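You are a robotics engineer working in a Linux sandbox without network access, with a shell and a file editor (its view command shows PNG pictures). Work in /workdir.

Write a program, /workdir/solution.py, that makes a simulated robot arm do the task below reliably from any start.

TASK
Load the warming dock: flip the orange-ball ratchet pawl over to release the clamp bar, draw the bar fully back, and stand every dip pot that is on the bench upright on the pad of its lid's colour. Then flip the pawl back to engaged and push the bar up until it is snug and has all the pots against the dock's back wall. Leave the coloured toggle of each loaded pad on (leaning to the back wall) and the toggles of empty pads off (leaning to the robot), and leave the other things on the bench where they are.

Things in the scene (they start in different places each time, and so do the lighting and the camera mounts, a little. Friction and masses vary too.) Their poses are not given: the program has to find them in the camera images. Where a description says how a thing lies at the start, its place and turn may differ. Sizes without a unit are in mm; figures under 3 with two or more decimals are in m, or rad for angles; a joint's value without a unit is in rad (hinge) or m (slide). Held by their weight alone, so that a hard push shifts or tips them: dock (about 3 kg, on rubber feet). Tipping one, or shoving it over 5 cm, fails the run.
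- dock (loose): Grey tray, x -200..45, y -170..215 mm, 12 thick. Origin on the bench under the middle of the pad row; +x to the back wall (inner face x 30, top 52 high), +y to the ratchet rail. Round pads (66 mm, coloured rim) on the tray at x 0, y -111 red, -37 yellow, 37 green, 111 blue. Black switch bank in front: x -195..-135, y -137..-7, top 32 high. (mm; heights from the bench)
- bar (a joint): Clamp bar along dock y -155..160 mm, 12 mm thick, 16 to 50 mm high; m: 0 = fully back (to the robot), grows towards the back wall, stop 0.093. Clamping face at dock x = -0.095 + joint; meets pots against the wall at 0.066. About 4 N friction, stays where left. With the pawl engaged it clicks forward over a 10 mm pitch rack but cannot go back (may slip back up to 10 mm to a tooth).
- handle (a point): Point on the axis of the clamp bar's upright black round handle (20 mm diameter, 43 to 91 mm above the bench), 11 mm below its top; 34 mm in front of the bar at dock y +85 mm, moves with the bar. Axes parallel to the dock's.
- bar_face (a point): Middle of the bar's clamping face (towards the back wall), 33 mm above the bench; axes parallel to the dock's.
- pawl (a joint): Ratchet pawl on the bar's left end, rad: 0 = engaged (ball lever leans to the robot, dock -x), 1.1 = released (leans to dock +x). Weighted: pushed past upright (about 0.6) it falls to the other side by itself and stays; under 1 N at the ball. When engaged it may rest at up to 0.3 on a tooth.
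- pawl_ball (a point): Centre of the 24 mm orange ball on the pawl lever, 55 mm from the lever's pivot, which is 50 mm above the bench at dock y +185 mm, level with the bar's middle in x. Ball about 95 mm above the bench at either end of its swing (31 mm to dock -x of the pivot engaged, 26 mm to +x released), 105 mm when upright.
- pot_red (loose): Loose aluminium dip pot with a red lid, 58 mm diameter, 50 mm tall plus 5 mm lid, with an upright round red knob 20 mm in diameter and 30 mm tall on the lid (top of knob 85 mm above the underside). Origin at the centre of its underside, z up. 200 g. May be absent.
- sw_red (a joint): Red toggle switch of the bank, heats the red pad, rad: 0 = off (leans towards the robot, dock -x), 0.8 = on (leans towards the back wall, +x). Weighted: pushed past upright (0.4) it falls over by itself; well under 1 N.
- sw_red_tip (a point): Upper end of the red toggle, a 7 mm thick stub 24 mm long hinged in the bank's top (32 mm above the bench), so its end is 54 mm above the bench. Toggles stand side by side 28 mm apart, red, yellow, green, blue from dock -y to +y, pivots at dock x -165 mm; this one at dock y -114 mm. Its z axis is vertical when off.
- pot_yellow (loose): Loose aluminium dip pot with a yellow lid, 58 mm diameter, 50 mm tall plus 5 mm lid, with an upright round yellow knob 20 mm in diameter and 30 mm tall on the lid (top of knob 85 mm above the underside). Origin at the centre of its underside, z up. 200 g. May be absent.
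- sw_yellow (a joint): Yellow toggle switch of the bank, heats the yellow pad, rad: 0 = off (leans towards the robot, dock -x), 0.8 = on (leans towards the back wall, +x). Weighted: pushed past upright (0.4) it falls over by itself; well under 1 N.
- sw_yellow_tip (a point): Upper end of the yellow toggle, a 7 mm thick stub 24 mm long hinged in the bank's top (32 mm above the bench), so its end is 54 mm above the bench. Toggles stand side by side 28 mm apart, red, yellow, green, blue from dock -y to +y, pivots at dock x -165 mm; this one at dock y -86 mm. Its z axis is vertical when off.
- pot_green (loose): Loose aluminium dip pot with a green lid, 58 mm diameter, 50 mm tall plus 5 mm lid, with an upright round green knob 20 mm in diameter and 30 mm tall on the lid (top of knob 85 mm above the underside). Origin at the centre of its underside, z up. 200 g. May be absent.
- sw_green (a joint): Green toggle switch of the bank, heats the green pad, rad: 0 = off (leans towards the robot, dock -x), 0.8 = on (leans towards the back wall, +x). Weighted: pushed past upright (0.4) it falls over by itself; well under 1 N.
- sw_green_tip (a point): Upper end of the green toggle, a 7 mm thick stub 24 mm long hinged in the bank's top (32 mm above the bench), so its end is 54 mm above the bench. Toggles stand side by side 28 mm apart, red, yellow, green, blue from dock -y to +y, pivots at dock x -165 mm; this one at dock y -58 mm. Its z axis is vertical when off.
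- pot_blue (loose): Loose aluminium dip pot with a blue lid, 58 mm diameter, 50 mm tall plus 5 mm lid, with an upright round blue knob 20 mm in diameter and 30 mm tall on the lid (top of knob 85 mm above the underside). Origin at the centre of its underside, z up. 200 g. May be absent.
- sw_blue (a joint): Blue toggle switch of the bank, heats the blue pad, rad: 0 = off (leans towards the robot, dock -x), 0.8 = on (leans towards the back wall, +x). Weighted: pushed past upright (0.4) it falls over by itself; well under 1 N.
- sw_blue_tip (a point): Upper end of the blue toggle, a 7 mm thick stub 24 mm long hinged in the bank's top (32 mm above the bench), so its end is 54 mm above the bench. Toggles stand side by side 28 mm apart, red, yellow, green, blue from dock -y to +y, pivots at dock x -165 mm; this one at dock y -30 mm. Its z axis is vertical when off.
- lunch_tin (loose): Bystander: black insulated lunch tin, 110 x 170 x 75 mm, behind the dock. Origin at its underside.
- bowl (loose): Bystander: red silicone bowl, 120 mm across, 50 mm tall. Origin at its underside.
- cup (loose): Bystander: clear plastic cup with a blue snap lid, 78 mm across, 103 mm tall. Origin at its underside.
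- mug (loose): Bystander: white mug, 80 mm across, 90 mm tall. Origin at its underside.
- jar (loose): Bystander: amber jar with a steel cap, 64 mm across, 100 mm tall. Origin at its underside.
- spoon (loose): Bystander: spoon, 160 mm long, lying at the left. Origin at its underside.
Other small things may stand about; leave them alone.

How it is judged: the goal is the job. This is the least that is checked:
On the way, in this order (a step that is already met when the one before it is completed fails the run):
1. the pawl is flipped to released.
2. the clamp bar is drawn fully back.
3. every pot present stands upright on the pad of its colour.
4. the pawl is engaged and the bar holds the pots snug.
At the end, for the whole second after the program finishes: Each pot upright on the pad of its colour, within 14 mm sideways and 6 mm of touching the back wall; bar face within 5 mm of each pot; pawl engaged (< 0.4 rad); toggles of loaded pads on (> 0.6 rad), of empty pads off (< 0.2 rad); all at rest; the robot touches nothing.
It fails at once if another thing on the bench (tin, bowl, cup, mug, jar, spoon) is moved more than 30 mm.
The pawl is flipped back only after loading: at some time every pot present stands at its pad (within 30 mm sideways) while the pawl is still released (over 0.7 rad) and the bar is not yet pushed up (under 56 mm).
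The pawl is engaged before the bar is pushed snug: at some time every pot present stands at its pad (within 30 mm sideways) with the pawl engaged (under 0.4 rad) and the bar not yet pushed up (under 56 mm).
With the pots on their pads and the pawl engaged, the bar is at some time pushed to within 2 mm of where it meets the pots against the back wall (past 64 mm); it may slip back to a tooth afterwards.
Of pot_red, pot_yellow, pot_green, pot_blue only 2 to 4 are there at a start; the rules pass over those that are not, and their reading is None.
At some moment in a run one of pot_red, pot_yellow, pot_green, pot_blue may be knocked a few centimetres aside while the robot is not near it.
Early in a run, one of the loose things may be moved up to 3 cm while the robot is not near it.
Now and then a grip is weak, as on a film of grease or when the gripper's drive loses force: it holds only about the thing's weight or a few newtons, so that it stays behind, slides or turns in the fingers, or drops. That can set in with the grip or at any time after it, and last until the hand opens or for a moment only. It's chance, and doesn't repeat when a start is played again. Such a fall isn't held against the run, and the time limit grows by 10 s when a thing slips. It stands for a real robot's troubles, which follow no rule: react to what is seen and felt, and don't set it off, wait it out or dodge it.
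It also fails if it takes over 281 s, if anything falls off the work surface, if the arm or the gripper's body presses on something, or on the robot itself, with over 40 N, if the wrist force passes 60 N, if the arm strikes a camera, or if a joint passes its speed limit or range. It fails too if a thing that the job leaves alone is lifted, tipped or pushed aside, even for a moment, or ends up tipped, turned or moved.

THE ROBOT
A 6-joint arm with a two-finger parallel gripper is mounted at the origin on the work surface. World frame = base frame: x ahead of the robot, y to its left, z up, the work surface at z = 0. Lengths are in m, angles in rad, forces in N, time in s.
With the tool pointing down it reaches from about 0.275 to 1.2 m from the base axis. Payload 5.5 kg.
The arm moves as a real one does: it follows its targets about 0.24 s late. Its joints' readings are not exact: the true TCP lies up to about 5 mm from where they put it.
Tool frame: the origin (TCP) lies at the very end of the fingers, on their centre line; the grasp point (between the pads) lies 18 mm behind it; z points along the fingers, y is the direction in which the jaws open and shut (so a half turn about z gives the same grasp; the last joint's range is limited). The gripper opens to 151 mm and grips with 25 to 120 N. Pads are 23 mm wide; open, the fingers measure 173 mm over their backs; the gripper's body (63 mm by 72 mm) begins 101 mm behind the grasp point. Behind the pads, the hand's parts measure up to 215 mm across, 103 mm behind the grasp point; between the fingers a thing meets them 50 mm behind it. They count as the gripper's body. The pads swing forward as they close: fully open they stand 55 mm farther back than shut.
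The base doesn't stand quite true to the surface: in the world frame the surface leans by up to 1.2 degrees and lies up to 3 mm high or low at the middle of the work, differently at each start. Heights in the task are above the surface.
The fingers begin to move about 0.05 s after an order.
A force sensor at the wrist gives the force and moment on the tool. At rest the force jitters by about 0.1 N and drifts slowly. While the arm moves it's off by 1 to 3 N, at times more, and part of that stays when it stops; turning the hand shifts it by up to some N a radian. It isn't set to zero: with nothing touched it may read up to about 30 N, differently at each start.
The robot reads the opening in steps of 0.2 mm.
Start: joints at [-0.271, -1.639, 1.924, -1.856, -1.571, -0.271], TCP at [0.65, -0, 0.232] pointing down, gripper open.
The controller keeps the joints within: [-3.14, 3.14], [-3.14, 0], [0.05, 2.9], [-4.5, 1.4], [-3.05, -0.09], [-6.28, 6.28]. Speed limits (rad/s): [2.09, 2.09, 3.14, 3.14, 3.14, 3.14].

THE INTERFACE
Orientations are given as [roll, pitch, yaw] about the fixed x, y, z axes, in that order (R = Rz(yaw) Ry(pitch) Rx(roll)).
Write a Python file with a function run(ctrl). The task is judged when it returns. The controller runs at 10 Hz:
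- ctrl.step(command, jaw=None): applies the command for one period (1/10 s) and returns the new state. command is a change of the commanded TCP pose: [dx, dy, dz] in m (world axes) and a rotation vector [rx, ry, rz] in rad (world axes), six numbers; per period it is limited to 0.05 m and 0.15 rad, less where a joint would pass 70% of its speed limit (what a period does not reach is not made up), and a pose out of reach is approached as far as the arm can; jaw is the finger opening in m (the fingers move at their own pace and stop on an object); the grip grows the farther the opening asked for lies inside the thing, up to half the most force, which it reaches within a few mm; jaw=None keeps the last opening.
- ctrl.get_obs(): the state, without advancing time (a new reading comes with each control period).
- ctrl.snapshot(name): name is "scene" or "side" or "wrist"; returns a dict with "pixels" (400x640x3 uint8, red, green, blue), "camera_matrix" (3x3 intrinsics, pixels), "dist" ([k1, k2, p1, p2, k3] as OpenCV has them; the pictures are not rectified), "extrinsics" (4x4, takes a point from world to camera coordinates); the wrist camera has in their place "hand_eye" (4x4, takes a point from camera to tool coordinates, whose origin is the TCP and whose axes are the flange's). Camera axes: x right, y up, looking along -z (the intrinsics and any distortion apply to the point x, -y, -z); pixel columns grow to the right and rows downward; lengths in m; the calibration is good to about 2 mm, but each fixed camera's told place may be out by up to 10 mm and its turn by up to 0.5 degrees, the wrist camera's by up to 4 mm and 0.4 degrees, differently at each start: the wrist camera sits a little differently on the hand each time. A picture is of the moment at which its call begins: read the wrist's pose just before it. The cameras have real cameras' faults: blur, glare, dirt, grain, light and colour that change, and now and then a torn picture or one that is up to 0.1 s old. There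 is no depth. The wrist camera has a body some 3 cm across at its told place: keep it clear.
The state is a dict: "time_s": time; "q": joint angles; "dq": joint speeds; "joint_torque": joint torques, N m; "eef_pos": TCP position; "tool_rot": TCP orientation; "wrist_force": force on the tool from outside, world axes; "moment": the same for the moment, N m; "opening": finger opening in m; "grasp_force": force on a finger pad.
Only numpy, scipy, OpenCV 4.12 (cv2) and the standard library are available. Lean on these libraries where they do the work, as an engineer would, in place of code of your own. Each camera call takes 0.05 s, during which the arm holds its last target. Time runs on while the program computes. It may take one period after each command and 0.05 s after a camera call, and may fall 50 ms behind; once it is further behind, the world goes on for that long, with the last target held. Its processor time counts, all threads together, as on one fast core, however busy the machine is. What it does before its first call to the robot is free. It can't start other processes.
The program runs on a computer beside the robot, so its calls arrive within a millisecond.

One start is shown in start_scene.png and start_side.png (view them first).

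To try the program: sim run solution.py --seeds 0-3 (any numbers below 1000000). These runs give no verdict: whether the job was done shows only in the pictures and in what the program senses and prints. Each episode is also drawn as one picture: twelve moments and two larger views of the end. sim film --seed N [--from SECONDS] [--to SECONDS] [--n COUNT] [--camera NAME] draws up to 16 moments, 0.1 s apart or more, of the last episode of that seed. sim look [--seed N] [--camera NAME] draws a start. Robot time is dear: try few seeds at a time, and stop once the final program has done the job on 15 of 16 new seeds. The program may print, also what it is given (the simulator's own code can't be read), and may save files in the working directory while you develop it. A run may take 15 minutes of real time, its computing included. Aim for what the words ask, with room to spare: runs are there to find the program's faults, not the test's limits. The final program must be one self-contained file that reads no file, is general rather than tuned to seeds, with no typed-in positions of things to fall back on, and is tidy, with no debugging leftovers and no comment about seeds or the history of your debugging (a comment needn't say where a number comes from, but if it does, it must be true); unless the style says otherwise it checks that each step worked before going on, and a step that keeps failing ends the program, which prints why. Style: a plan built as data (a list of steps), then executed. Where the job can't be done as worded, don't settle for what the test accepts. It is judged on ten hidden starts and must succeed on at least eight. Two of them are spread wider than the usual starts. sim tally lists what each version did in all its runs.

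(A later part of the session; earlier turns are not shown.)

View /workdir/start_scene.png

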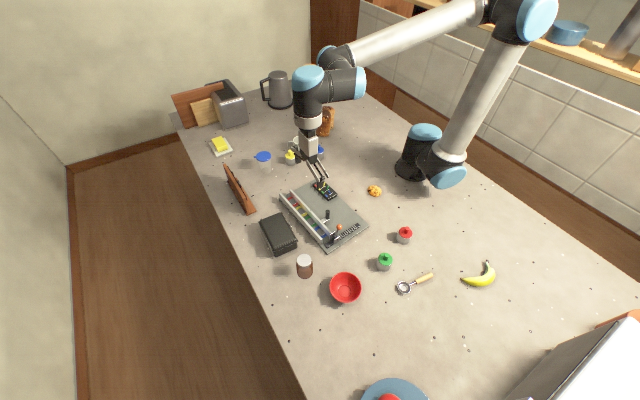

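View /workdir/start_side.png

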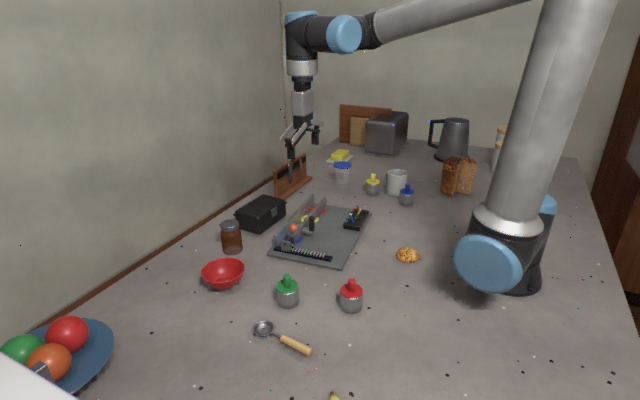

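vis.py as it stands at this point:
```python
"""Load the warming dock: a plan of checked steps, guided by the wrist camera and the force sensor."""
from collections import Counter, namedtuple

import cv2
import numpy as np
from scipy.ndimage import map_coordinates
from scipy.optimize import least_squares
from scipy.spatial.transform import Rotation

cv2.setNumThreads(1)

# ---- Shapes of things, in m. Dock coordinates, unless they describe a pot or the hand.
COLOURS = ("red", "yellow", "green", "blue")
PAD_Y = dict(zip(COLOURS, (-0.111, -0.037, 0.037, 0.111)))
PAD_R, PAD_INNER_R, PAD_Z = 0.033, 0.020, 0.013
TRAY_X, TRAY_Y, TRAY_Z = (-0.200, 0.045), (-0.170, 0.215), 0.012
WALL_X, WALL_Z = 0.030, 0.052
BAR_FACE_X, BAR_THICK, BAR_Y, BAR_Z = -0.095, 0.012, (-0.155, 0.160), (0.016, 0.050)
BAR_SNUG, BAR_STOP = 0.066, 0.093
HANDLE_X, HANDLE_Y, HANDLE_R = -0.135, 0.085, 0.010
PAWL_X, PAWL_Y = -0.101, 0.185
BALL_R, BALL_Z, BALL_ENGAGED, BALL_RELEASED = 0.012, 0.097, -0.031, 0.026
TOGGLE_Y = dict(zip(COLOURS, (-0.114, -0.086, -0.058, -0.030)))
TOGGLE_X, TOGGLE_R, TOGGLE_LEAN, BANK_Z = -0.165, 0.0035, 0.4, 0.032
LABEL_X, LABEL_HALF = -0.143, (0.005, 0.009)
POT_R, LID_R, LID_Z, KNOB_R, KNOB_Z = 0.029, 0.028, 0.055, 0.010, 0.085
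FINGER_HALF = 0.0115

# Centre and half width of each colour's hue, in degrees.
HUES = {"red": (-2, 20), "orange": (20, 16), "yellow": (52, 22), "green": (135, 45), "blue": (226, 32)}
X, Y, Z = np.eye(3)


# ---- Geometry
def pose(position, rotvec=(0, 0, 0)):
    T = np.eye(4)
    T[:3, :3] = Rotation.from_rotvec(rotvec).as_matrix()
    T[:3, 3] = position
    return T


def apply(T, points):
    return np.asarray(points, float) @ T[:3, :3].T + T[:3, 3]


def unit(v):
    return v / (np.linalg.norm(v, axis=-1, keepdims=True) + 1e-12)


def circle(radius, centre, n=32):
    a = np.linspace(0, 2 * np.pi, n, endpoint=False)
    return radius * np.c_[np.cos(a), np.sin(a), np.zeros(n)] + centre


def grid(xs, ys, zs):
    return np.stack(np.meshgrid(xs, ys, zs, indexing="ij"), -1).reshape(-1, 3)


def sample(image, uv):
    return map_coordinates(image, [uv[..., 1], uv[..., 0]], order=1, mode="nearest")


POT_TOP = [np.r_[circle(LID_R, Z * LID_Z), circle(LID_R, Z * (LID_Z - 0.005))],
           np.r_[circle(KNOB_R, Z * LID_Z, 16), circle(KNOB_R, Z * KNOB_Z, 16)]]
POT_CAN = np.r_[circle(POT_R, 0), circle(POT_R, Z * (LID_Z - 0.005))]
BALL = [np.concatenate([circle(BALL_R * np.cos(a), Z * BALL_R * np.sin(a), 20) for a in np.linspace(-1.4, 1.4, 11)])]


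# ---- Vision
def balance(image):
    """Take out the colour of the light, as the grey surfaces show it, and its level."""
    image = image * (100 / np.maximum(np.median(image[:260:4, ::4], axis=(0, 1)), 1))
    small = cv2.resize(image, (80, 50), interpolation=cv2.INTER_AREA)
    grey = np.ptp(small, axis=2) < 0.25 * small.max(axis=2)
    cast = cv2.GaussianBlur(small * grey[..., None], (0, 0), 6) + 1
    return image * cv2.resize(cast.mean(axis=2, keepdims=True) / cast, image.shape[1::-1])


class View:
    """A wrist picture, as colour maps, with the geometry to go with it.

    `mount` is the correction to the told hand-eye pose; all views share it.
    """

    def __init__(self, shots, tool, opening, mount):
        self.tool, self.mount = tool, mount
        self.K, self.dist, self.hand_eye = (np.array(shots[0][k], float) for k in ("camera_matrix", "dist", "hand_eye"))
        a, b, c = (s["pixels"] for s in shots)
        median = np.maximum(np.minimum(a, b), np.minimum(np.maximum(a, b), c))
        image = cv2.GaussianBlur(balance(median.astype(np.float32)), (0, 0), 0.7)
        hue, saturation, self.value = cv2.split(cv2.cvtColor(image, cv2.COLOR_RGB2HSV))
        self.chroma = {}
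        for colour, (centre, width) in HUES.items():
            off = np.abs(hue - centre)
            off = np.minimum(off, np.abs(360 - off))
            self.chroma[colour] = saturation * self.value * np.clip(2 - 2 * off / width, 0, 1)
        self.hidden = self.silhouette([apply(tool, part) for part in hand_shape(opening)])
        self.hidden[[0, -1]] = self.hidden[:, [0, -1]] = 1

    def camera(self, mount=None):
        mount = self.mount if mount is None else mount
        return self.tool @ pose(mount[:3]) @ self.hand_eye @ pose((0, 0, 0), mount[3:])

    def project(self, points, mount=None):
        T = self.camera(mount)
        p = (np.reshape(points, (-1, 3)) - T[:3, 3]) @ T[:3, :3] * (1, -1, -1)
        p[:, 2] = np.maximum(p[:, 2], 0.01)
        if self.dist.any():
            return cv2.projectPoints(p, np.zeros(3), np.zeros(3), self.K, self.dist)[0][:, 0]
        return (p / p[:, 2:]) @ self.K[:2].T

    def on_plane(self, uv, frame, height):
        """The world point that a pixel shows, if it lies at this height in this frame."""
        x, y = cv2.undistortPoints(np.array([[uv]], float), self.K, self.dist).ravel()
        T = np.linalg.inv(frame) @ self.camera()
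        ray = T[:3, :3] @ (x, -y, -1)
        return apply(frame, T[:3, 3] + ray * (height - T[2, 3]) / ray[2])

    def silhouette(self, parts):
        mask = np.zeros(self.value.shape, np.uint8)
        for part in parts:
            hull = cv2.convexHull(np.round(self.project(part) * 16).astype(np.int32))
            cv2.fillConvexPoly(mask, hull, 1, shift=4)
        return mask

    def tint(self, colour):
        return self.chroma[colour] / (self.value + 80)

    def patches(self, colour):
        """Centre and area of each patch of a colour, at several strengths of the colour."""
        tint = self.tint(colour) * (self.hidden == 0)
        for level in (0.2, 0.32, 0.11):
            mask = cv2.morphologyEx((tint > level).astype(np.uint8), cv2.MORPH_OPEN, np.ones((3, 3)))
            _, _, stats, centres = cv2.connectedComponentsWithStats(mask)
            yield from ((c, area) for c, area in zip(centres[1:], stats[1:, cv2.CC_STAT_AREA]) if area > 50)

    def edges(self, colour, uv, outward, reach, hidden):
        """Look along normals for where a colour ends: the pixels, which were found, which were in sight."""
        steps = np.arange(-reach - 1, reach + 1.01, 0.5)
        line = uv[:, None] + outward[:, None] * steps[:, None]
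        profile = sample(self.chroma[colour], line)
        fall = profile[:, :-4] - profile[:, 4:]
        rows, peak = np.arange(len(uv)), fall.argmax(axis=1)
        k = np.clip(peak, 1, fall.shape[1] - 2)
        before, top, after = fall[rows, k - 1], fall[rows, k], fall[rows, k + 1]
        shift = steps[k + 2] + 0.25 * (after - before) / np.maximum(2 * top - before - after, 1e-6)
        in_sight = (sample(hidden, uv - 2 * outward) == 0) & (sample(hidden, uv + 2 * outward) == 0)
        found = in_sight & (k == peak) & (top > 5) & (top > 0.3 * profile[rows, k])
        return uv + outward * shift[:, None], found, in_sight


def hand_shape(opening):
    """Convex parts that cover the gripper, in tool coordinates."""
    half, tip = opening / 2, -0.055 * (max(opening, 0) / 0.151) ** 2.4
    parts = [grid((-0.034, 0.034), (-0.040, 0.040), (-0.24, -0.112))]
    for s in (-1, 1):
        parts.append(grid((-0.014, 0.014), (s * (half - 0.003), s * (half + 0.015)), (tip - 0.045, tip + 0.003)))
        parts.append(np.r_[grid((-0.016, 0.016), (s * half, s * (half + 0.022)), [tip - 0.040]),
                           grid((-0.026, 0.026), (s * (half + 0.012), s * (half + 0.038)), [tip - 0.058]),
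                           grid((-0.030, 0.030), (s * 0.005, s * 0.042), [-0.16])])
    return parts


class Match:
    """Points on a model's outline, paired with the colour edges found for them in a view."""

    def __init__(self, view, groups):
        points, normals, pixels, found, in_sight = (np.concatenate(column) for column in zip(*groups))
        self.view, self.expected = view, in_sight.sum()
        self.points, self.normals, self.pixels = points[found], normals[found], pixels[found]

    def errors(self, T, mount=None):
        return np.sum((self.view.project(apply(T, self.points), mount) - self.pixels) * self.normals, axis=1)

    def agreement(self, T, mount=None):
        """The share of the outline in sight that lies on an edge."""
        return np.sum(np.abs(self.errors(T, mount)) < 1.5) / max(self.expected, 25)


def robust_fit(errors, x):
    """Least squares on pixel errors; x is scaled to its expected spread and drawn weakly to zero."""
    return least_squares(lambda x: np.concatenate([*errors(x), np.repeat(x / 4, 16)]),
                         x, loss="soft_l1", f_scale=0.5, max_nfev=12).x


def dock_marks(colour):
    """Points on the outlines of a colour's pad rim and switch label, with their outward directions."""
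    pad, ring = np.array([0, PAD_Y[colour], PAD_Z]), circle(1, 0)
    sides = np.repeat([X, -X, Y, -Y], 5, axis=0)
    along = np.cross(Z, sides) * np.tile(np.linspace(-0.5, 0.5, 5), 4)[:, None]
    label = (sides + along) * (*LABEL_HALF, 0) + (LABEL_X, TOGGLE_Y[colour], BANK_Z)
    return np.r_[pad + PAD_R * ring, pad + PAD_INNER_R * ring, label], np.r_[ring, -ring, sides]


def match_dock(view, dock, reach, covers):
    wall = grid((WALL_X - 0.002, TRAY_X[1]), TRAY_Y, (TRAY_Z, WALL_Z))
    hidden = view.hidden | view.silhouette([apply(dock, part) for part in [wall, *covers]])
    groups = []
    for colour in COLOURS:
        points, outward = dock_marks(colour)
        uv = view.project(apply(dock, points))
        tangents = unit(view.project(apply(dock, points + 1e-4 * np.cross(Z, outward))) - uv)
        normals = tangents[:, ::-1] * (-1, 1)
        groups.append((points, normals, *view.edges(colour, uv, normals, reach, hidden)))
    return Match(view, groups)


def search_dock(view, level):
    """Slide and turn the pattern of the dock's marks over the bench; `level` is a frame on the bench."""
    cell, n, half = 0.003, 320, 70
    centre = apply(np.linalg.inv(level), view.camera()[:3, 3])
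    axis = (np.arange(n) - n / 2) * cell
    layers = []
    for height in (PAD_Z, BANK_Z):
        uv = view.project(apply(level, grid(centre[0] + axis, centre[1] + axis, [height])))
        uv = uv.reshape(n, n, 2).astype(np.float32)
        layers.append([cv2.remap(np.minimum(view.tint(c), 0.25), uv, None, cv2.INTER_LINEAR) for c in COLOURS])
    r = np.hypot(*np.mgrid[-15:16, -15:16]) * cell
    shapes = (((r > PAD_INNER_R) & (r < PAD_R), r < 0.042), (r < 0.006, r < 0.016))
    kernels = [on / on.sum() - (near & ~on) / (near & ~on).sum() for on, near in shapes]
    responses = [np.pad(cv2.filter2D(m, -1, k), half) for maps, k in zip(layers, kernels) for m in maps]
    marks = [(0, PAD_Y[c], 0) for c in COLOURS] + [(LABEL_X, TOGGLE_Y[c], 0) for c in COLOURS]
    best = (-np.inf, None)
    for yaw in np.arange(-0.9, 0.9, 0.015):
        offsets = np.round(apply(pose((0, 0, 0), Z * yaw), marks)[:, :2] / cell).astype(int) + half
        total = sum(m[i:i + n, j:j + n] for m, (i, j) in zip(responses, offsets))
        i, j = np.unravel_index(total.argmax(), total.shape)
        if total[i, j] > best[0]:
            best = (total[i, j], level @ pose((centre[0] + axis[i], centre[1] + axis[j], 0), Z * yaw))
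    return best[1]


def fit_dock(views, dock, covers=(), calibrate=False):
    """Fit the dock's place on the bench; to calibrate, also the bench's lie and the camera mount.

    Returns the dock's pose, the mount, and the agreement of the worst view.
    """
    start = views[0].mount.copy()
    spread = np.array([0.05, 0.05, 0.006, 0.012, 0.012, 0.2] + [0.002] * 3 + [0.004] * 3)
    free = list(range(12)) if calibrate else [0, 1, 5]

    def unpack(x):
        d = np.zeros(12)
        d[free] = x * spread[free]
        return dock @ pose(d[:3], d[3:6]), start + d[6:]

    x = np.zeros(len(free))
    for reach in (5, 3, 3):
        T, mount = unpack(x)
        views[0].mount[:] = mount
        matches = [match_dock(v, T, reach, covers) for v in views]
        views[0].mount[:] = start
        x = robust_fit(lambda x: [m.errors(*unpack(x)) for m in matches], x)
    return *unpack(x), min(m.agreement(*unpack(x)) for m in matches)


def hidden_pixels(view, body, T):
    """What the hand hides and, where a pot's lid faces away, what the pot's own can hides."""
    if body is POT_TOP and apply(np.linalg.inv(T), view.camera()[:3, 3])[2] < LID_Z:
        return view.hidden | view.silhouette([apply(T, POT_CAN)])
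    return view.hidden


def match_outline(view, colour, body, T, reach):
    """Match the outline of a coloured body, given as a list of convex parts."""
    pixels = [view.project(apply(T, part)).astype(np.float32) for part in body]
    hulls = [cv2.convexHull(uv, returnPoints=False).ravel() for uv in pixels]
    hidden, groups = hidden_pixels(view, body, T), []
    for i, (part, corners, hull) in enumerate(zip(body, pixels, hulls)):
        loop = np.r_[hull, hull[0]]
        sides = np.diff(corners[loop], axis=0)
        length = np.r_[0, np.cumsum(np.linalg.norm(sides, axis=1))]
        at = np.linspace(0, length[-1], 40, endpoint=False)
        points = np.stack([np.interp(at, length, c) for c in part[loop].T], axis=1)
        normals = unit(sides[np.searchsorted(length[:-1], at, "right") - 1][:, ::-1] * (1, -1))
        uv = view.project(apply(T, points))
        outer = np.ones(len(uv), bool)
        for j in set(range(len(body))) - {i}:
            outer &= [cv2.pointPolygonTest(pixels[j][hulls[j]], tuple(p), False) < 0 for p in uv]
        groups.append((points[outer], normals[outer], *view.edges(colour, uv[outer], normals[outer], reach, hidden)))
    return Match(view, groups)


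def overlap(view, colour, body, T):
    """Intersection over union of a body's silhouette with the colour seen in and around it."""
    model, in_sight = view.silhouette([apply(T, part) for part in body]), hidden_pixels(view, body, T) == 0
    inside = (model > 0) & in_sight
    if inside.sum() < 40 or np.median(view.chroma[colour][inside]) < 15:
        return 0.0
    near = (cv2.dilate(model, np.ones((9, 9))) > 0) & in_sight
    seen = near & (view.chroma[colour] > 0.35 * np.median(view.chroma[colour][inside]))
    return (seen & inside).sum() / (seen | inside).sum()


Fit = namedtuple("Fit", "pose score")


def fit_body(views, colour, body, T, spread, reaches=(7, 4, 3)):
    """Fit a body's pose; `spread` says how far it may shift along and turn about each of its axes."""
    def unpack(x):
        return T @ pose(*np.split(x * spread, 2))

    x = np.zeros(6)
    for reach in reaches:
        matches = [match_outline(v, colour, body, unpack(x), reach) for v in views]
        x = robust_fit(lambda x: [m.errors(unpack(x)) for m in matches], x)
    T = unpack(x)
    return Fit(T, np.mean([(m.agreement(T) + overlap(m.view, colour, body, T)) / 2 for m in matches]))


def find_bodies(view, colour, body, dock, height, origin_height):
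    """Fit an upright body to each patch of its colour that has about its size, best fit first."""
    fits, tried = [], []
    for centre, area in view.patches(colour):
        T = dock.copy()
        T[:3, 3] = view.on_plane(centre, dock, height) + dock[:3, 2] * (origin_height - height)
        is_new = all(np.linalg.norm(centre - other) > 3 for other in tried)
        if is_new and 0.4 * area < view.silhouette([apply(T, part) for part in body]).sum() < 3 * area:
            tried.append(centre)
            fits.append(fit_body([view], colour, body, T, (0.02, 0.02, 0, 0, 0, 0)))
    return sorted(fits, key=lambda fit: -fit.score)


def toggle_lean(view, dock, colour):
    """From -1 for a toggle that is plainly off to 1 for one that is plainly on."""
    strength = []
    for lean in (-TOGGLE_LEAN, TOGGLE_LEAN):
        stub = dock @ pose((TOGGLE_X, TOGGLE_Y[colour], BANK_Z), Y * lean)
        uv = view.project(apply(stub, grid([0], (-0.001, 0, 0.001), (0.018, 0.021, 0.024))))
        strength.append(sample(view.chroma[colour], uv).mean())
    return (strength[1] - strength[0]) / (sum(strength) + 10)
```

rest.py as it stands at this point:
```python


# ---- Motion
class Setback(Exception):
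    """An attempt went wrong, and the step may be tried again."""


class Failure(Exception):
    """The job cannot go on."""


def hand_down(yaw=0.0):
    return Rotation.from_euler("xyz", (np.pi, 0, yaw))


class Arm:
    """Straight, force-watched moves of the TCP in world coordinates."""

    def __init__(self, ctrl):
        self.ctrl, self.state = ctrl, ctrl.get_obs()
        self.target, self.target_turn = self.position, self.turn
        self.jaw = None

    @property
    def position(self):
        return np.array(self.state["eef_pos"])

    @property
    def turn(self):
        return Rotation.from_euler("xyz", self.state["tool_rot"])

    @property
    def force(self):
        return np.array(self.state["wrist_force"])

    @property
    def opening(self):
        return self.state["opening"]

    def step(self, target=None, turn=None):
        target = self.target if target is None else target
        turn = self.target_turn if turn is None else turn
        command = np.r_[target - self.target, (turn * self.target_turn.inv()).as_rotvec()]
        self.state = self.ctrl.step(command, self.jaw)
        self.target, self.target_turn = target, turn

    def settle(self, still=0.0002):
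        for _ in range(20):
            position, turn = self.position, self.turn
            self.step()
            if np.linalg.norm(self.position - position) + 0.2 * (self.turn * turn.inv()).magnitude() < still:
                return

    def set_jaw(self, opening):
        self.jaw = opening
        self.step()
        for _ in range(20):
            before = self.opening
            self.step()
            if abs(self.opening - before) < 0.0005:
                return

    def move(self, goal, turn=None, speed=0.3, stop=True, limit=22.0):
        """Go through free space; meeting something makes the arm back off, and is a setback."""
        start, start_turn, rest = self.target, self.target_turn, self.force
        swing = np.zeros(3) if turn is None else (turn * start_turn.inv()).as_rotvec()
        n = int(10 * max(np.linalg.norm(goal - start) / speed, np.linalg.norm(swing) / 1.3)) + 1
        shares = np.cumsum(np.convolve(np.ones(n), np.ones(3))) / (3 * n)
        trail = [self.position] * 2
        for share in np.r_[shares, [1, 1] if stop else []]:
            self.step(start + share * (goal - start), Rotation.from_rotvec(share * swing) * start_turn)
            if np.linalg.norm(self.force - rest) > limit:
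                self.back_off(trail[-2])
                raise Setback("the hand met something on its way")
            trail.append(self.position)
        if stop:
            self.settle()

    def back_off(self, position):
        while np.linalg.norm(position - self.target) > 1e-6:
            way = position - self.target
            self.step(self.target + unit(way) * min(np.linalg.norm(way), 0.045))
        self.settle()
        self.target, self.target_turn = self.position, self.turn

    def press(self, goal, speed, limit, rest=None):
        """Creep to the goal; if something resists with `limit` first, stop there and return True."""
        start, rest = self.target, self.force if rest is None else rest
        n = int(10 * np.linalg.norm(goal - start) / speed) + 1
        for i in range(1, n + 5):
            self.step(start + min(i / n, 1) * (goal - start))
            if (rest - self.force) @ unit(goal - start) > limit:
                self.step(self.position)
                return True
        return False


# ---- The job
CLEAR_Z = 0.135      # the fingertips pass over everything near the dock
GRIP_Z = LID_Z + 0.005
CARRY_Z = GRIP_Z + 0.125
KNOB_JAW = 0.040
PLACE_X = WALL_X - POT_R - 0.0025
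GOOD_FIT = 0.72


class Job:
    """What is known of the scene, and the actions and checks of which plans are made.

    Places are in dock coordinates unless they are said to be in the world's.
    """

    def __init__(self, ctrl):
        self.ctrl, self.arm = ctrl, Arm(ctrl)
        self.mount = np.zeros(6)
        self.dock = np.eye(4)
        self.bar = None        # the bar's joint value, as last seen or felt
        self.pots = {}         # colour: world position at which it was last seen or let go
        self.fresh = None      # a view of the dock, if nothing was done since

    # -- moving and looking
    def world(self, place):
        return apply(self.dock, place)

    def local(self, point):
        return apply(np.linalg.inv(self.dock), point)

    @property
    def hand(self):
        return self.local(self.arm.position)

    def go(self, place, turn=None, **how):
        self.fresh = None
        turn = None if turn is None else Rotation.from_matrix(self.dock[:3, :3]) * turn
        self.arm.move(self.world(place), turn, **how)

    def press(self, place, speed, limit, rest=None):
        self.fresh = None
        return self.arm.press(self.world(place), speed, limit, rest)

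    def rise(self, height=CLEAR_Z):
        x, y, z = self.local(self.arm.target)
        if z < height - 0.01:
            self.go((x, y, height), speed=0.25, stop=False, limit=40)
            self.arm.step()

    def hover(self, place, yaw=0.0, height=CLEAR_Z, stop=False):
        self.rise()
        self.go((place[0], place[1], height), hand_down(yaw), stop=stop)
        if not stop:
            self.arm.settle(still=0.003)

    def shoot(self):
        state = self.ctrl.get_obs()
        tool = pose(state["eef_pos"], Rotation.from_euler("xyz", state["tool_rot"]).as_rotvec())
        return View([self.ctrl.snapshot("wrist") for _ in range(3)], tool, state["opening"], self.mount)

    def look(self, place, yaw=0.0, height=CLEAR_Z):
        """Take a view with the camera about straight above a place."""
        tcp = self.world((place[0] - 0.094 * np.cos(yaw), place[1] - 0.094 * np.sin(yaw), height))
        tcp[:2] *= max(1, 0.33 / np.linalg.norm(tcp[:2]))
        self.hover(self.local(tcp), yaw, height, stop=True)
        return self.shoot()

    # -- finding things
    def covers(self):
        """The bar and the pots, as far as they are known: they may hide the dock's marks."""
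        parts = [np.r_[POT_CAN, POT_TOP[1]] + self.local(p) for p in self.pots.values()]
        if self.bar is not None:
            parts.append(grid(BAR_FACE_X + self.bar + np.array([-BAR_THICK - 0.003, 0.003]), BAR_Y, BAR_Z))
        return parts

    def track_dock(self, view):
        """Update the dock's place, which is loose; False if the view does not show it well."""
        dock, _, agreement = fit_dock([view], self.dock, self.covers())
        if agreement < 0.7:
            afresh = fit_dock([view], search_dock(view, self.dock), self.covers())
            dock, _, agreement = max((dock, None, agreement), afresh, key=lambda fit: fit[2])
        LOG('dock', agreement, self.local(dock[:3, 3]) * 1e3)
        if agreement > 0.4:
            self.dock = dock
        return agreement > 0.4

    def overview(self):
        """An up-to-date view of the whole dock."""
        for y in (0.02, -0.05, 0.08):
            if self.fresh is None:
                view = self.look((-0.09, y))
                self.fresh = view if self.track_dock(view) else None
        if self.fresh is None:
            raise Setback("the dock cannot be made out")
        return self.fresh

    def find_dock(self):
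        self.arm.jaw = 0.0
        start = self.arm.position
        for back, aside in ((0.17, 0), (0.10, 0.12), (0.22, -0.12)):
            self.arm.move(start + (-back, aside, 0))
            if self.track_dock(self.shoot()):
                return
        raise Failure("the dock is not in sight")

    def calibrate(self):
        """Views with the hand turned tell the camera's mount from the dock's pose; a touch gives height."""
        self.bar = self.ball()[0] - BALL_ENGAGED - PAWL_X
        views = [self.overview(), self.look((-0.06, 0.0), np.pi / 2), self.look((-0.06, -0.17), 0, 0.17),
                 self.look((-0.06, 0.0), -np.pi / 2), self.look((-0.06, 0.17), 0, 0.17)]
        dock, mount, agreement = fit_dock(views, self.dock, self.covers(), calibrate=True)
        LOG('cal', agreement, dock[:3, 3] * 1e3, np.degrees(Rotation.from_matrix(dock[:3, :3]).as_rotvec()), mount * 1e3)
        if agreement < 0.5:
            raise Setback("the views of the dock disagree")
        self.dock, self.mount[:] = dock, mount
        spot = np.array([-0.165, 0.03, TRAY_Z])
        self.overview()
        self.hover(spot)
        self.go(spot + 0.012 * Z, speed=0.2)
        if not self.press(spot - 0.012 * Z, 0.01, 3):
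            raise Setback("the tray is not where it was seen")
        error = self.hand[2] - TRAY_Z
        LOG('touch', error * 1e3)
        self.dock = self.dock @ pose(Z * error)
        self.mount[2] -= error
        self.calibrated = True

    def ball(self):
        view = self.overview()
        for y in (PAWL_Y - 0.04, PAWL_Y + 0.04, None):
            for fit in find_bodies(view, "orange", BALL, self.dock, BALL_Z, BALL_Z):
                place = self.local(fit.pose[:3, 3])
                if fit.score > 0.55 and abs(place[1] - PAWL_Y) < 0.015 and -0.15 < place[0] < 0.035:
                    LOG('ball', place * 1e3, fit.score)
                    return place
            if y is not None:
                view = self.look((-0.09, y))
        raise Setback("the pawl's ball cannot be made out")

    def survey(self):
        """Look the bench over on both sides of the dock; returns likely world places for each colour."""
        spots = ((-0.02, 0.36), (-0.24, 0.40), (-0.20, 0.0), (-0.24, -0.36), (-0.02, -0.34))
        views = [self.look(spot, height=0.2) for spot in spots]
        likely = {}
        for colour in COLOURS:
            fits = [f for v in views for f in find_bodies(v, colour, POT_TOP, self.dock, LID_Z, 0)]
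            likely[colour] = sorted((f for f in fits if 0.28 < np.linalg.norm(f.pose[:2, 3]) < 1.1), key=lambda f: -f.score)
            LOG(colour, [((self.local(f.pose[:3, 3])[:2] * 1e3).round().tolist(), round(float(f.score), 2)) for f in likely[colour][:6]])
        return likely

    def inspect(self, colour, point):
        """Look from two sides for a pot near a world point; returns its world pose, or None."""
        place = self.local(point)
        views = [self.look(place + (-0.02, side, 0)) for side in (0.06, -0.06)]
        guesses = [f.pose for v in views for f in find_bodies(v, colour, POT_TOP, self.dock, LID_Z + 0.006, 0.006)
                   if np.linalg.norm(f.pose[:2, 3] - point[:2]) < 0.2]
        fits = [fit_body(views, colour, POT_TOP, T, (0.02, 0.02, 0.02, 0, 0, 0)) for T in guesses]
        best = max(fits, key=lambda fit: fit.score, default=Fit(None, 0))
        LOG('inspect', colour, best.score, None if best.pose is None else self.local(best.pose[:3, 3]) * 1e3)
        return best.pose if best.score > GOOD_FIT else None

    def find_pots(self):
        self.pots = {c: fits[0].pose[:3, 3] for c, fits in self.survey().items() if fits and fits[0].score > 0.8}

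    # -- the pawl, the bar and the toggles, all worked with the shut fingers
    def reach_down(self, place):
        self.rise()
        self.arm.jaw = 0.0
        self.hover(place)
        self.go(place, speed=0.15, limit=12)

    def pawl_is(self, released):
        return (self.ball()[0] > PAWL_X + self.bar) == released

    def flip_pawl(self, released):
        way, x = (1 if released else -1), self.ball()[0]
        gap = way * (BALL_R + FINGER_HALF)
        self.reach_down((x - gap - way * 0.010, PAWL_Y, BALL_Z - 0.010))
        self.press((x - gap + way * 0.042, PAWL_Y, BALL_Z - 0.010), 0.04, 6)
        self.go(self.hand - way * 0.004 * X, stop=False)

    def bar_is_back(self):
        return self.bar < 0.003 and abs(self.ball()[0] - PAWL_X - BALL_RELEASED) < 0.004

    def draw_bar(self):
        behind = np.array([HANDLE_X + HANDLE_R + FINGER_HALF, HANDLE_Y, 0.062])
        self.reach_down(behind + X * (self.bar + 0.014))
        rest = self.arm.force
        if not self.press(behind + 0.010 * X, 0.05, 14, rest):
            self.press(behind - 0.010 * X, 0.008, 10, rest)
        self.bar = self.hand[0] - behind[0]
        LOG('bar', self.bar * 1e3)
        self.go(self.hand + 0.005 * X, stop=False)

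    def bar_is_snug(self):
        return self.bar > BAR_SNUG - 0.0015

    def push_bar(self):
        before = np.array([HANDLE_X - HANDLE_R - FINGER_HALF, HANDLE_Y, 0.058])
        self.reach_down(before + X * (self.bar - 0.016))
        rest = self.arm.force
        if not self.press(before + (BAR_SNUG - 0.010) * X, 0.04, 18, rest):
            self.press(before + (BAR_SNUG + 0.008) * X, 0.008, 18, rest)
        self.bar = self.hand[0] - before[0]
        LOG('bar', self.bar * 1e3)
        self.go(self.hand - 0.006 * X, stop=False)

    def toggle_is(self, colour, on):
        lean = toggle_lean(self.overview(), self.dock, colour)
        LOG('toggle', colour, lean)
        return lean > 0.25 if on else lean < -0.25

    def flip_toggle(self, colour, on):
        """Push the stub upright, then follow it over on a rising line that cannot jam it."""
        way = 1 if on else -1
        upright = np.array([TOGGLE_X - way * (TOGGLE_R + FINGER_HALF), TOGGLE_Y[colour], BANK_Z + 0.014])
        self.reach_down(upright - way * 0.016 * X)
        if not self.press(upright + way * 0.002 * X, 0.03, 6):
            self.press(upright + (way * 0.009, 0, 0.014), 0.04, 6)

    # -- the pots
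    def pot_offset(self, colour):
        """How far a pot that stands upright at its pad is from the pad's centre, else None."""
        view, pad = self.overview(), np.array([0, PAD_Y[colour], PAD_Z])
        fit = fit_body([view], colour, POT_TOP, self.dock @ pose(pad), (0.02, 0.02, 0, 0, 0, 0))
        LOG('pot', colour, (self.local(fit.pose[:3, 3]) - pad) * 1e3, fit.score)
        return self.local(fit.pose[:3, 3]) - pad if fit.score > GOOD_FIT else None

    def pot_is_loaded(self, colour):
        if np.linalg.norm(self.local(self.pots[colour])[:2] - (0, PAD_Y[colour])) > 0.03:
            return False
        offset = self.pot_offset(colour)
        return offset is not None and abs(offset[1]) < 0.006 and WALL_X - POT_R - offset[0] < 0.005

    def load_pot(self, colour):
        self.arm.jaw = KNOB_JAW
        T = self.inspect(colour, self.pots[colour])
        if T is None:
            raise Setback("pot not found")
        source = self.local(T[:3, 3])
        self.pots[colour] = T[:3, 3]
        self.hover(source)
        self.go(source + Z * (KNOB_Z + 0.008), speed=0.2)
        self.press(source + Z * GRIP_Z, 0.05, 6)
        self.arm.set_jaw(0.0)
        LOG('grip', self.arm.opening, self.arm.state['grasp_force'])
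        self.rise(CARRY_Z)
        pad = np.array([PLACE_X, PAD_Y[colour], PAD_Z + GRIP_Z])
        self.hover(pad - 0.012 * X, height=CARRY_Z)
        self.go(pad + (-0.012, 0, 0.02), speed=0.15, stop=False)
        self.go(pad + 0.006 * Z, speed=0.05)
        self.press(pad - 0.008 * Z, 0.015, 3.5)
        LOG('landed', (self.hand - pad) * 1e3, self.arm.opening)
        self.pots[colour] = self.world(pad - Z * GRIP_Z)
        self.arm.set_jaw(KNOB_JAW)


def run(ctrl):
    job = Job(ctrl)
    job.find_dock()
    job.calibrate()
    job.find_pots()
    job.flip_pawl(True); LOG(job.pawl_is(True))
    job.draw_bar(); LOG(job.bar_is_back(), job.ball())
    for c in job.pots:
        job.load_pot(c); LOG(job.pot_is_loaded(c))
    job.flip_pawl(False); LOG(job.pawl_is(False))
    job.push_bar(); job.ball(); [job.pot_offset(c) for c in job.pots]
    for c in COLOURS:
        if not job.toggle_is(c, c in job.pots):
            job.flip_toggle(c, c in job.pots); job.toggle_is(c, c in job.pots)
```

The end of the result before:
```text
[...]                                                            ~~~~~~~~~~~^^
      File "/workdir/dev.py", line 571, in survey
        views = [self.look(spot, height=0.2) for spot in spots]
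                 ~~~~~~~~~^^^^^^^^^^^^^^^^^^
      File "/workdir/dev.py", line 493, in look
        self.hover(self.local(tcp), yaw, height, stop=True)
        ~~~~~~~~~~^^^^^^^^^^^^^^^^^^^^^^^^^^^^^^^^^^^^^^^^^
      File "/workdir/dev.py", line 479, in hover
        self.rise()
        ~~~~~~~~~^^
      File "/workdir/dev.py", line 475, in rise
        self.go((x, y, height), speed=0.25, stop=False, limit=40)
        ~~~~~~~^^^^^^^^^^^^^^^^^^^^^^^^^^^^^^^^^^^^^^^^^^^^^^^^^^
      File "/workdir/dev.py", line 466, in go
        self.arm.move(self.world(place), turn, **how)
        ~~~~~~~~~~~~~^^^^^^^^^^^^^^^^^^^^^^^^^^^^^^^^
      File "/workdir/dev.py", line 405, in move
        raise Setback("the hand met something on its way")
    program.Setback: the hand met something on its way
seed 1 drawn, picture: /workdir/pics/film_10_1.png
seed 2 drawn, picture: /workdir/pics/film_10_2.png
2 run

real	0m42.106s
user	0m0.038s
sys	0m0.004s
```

```bash
cd /workdir; cat > tr.py <<'E'
import pickle,sys,numpy as np
T=np.array(pickle.load(open(f'data/r_{sys.argv[1]}.pkl','rb'))['trace'])
for r in T[(T[:,0]>=float(sys.argv[2]))&(T[:,0]<=float(sys.argv[3]))][::int(sys.argv[4]) if len(sys.argv)>4 else 1]: print(' '.join(f'{x:.1f}'+(' |' if i in(0,3,6,9) else '') for i,x in enumerate(r)))
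E
python3 tr.py 10264 17.9 20; python3 tr.py 2728 17.9 19.6
```

```text
18.0 | -165.0 30.0 19.2 | -165.0 30.0 21.4 | 1.5 -6.1 -3.2 | 0.0 0.0
18.1 | -165.0 30.0 18.2 | -165.0 30.0 20.5 | 1.8 -6.3 -3.1 | 0.0 0.0
18.2 | -165.0 30.0 17.3 | -165.0 30.0 19.5 | 1.6 -6.3 -2.7 | 0.0 0.0
18.3 | -165.0 30.0 16.3 | -165.0 30.0 18.6 | 1.7 -6.3 -2.7 | 0.0 0.0
18.4 | -165.0 30.0 15.4 | -165.0 30.0 17.6 | 1.5 -6.1 -2.8 | 0.0 0.0
18.5 | -165.0 30.0 14.4 | -165.0 30.0 16.6 | 1.4 -6.4 -2.9 | 0.0 0.0
18.6 | -165.0 30.0 13.4 | -165.0 30.0 15.7 | 1.5 -6.3 -3.0 | 0.0 0.0
18.7 | -165.0 30.0 12.5 | -165.0 30.0 14.7 | 1.8 -6.4 -2.9 | 0.0 0.0
18.8 | -165.0 30.0 11.5 | -165.0 30.0 13.8 | 1.3 -6.2 -3.0 | 0.0 0.0
18.9 | -165.0 30.0 10.6 | -164.9 29.9 13.2 | -15.9 -6.6 32.6 | 0.0 17.7
18.0 | -165.0 30.0 19.0 | -165.0 30.0 21.3 | -0.5 -2.9 -10.1 | 0.0 0.0
18.1 | -165.0 30.0 18.0 | -165.0 30.0 20.3 | -0.4 -2.7 -9.9 | 0.0 0.0
18.2 | -165.0 30.0 17.0 | -165.0 30.0 19.3 | 0.0 -2.8 -9.8 | 0.0 0.0
18.3 | -165.0 30.0 16.0 | -165.0 30.0 18.3 | 0.0 -2.6 -9.5 | 0.0 0.0
18.4 | -165.0 30.0 15.0 | -165.0 30.0 17.3 | -0.3 -2.7 -9.6 | 0.0 0.0
18.5 | -165.0 30.0 14.0 | -165.0 30.0 16.3 | -0.2 -2.6 -9.8 | 0.0 0.0
18.6 | -165.0 30.0 13.0 | -165.0 30.0 15.3 | -0.4 -2.6 -10.1 | 0.0 0.0
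18.7 | -165.0 30.0 12.0 | -164.9 30.0 14.4 | -8.0 -2.4 6.3 | 0.0 8.1
18.8 | -164.9 30.0 14.4 | -164.8 29.9 14.2 | -24.9 -0.1 36.5 | 0.0 23.3
18.9 | -164.9 30.0 20.4 | -164.9 29.9 12.3 | -10.0 -1.4 4.9 | 0.0 7.5
19.0 | -164.9 30.0 36.8 | -165.1 30.0 14.9 | -0.2 -2.2 -11.1 | 0.0 0.0
19.1 | -164.8 29.9 12.0 | -164.8 29.9 21.6 | -0.7 -2.8 -8.2 | 0.0 0.0
19.2 | -164.8 29.9 12.0 | -164.2 29.9 21.5 | -0.4 -2.4 -9.4 | 0.0 0.0
19.3 | -164.8 29.9 12.0 | -164.7 29.9 17.4 | -0.6 -3.1 -10.2 | 0.0 0.0
19.4 | -164.8 29.9 12.0 | -164.8 29.9 14.7 | -0.3 -2.7 -10.5 | 0.0 0.0
19.5 | -164.8 29.9 12.0 | -164.8 29.9 13.2 | -0.0 -2.7 -10.3 | 0.0 0.0
19.6 | -164.8 29.9 12.0 | -164.8 29.9 12.6 | -0.3 -2.7 -10.4 | 0.0 0.0
```

```bash
cd /workdir; python3 - <<'E'
s=open('vis.py').read()
s=s.replace("(m.agreement(T) + overlap(m.view, colour, body, T)) / 2","np.sqrt(m.agreement(T)) * overlap(m.view, colour, body, T)")
open('vis.py','w').write(s)
s=open('rest.py').read()
def rep(a,b,new):
    global s
    i=s.index(a); j=s.index(b,i) if b else len(s); s=s[:i]+new+s[j:]
rep("    def press(self, goal","# ---- The job",'''    def press(self, goal, speed, limit, rest=None):
        """Creep to the goal. If something resists with `limit` first, ease off and return where that was."""
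        start, rest = self.target, self.force if rest is None else rest
        way, n = unit(goal - start), int(10 * np.linalg.norm(goal - start) / speed) + 1
        for i in range(1, n + 4):
            self.step(start + min(i / n, 1) * (goal - start))
            if (rest - self.force) @ way > limit:
                contact = self.position
                self.step(contact - way * (0.001 + 0.2 * speed))
                self.step(contact - way * 0.0003)
                return contact
        return None


''')
s=s.replace('''        return self.arm.press(self.world(place), speed, limit, rest)
''','''        contact = self.arm.press(self.world(place), speed, limit, rest)
        self.reached = self.hand if contact is None else self.local(contact)
        return contact is not None
''')
s=s.replace("        self.fresh = None      #","        self.reached = None    # where the last press ended\n        self.calibrated = False\n        self.fresh = None      #")
s=s.replace('''        self.go(spot + 0.012 * Z, speed=0.2)
        if not self.press(spot - 0.012 * Z, 0.01, 3):''','''        self.go(spot + 0.009 * Z, speed=0.2)
        if not self.press(spot - 0.009 * Z, CREEP, 2):''').replace("error = self.hand[2]","error = self.reached[2]")
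s=s.replace("self.bar = self.hand[0]","self.bar = self.reached[0]")
s=s.replace("GOOD_FIT = 0.72","GOOD_FIT = 0.70\nCREEP = 0.003        # m/s; the arm is stiff, and rigid things must be met slowly")
s=s.replace("behind + 0.010 * X, 0.05, 14","behind + 0.004 * X, 0.05, 14").replace("behind - 0.010 * X, 0.008","behind - 0.008 * X, 0.005").replace("(BAR_SNUG - 0.010) * X, 0.04","(BAR_SNUG - 0.007) * X, 0.04").replace("* X, 0.008, 18","* X, 0.005, 18")
rep("    def find_pots","    # -- the pawl",'''    def find_pots(self):
        for colour, fits in self.survey().items():
            point = self.confirm(colour, fits)
            if point is not None:
                self.pots[colour] = point

    def confirm(self, colour, fits):
        """A pot is real if two views put it at one place, or if a closer look shows it."""
        good = [fit.pose[:3, 3] for fit in fits if fit.score > GOOD_FIT]
        if sum(np.linalg.norm(point - good[0]) < 0.008 for point in good) >= 2 and fits[0].score > 0.85:
            return good[0]
        tried = []
        for fit in fits:
            point = fit.pose[:3, 3]
            if fit.score > 0.5 and len(tried) < 2 and all(np.linalg.norm(point - p) > 0.1 for p in tried):
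                tried.append(point)
                T = self.inspect(colour, point)
                if T is not None:
                    return T[:3, 3]
        return None

''')
s=s.replace('''            fits = [f for v in views for f in find_bodies(v, colour, POT_TOP, self.dock, LID_Z, 0)]
            likely[colour] = sorted((f for f in fits if 0.28 < np.linalg.norm(f.pose[:2, 3]) < 1.1), key=lambda f: -f.score)
''','''            fits = []
            for view in views:
                fits += [f for f in find_bodies(view, colour, POT_TOP, self.dock, LID_Z, 0)
                         if 0.25 < np.linalg.norm(f.pose[:2, 3]) < 1.1 and not over_tray(self.local(f.pose[:3, 3]))][:1]
            likely[colour] = sorted(fits, key=lambda fit: -fit.score)
''')
s=s.replace('''class Job:''','''def over_tray(place, margin=0.0):
    return all(low - margin < v < high + margin for v, (low, high) in zip(place, (TRAY_X, TRAY_Y)))


class Job:''')
s=s.replace('''        behind = np.array([HANDLE_X + HANDLE_R''','''        self.bar = self.ball()[0] - BALL_RELEASED - PAWL_X
        behind = np.array([HANDLE_X + HANDLE_R''')
rep("    def load_pot",None,'''    def load_pot(self, colour):
        self.arm.jaw = KNOB_JAW
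        T = self.inspect(colour, self.pots[colour])
        if T is None:
            raise Setback("pot not found")
        source = self.local(T[:3, 3])
        self.pots[colour] = T[:3, 3]
        self.hover(source)
        self.go(source + Z * GRIP_Z, speed=0.12)
        self.arm.set_jaw(0.0)
        LOG('grip', self.arm.opening, self.arm.state['grasp_force'])
        v = self.shoot()
        f = fit_body([v], colour, POT_TOP, T, (0.005, 0.005, 0, 0, 0, 0))
        held = np.linalg.inv(v.tool) @ f.pose
        LOG('held', held[:3, 3] * 1e3, f.score)
        self.rise(CARRY_Z)
        pad = np.array([PLACE_X, PAD_Y[colour], PAD_Z + GRIP_Z])
        self.hover(pad - 0.012 * X, height=CARRY_Z, stop=True)
        v = self.shoot()
        f = fit_body([v], colour, POT_TOP, v.tool @ held, (0, 0.002, 0.02, 0, 0, 0))
        LOG('held', (np.linalg.inv(v.tool) @ f.pose)[:3, 3] * 1e3, f.score)
        self.go(pad + (-0.012, 0, 0.03), speed=0.15, stop=False)
        self.go(pad + 0.005 * Z, speed=0.05)
        self.press(pad - 0.006 * Z, CREEP, 2.5)
        LOG('landed', (self.reached - pad) * 1e3, self.arm.opening)
        self.pots[colour] = self.world(pad - Z * GRIP_Z)
        self.arm.set_jaw(KNOB_JAW)


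def run(ctrl):
    job = Job(ctrl)
    job.find_dock()
    job.calibrate()
    job.find_pots()
    job.flip_pawl(True); LOG(job.pawl_is(True))
    job.draw_bar(); LOG(job.bar_is_back(), job.ball())
    for c in job.pots:
        job.load_pot(c); LOG(job.pot_is_loaded(c))
    job.flip_pawl(False); LOG(job.pawl_is(False))
    job.push_bar(); job.ball(); [job.pot_offset(c) for c in job.pots]
    for c in COLOURS:
        if not job.toggle_is(c, c in job.pots):
            job.flip_toggle(c, c in job.pots); job.toggle_is(c, c in job.pots)
''')
open('rest.py','w').write(s)
E
cat vis.py rest.py devtail.py > dev.py; time sim run dev.py --seeds 2
```

```text
seed 2: ran (159.32 s, 2.17 s of it while the program computed)
  peaks (forces smoothed over 0.04 s; joint_speed as a share of its limit): {'wrist_N': 24.79, 'joint_speed': 0.51}
  printed:
    key 2728
       1.9 dock 0.818 [669.   20.4   0. ]
       3.4 dock 0.779 [-0.8  1.   0. ]
       3.6 ball [-40.7 187.2  97. ] 0.888
      13.6 cal 0.898 [671.4  24.4  -3.7] [ 1.3 -0.1 -4.4] [ 2.2 -2.1 -0.4  0.8 -1.1  7.8]
      15.3 dock 0.977 [ 0.3 -0.1  0. ]
      20.0 touch 2.51
      32.2 red [([-271.0, -384.0], 0.92), ([-271.0, -388.0], 0.92), ([-55.0, 357.0], 0.37)]
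      32.6 yellow [([-364.0, 256.0], 0.94), ([-363.0, 261.0], 0.93), ([-363.0, 258.0], 0.92), ([-362.0, 253.0], 0.91), ([-345.0, 17.0], 0.53)]
      32.7 green [([-167.0, 286.0], 0.96), ([-166.0, 284.0], 0.94), ([-167.0, 281.0], 0.91)]
      32.9 blue [([-40.0, -273.0], 0.97), ([-43.0, -270.0], 0.94), ([-613.0, 389.0], 0.48), ([103.0, 668.0], 0.22)]
      35.3 dock 0.96 [ 0.   0.1 -0. ]
      35.3 ball [-40.7 189.8  97. ] 0.873
      42.3 dock 0.955 [ 0.  -0.1  0. ]
      42.3 ball [  8.2 188.2  97. ] 0.9
      42.3 True
      50.2 bar -6.83
      52.7 dock 0.994 [0.1 0.1 0. ]
      52.7 ball [-75.2 188.   97. ] 0.873
      52.7 True [-0.1  0.2  0.1]
      57.0 inspect red 0.96 [-271.6 -383.3    7.3]
      60.0 grip 0.0158 60.9
      60.1 held [ 0.4 -0.1 60.5] 0.699
      63.4 held [ 0.4 -0.2 61.7] 0.733
      66.3 landed [-0.1  0.1  4.1] 0.0156
      69.2 dock 0.992 [0.1 0.4 0. ]
      69.2 pot red [ 0.2 -0.9  0. ] 0.944
      69.2 True
      73.5 inspect yellow 0.907 [-363.2  260.3   -0.6]
      76.6 grip 0.0159 61.8
      76.8 held [-1.  -0.1 60.5] 0.577
      80.4 held [-1.   0.5 63. ] 0.722
      84.3 landed [-0.  -0.   1.2] 0.0159
      87.2 dock 0.98 [0.1 0.2 0. ]
      87.2 pot yellow [-0.4 -0.8 -0. ] 0.879
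      87.2 True
      91.2 inspect green 0.921 [-166.2  284.8   -0.6]
      94.3 grip 0.0158 61.7
      94.5 held [-0.5 -1.  60.5] 0.622
      97.5 held [-0.5 -0.6 59.8] 0.671
     101.2 landed [-0.2  0.   1.6] 0.0158
     104.1 dock 0.959 [ 0.1 -0.2  0. ]
     104.1 pot green [-1.2  0.1  0. ] 0.882
     104.1 True
     107.9 inspect blue 0.955 [ -75.4 -237.5    3.4]
     110.9 grip 0.0159 61.8
     111.1 held [-1.1 -0.9 60.6] 0.686
     114.2 held [-1.1 -0.5 61. ] 0.616
     118.6 landed [ 0.   0.  -0.2] 0.0158
     121.5 dock 0.883 [ 0.2 -1.2  0. ]
     121.5 pot blue [-1.7  1.3  0. ] 0.947
     121.5 True
     123.3 ball [-76. 189.  97.] 0.794
     130.0 dock 0.882 [-1.2  2.3  0. ]
     130.1 ball [-123.4  189.    97. ] 0.842
     136.2 bar 61.6
     138.8 dock 0.892 [ 3.1 -6.5  0. ]
     138.8 ball [-69.9 191.1  97. ] 0.874
     138.8 pot red [1.9 4.6 0. ] 0.962
     138.8 pot yellow [-0.2  4.5  0. ] 0.926
     138.8 pot green [-3.   5.5  0. ] 0.953
     138.9 pot blue [-5.5  5.4  0. ] 0.959
     138.9 toggle red -0.89267987
     145.5 dock 0.925 [-1.5  3.2 -0. ]
     145.5 toggle red 0.86745685
     145.5 toggle yellow -0.8470205
     151.9 dock 0.913 [-0.8  1.5  0. ]
     151.9 toggle yellow 0.85641843
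     151.9 toggle green -0.7085781
     158.0 dock 0.883 [ 0.2 -0.6  0. ]
     158.0 toggle green 0.7463909
     158.0 toggle blue 0.8158926
seed 2 drawn, picture: /workdir/pics/film_11_2.png
1 run

real	5m26.944s
user	0m0.042s
sys	0m0.017s
```

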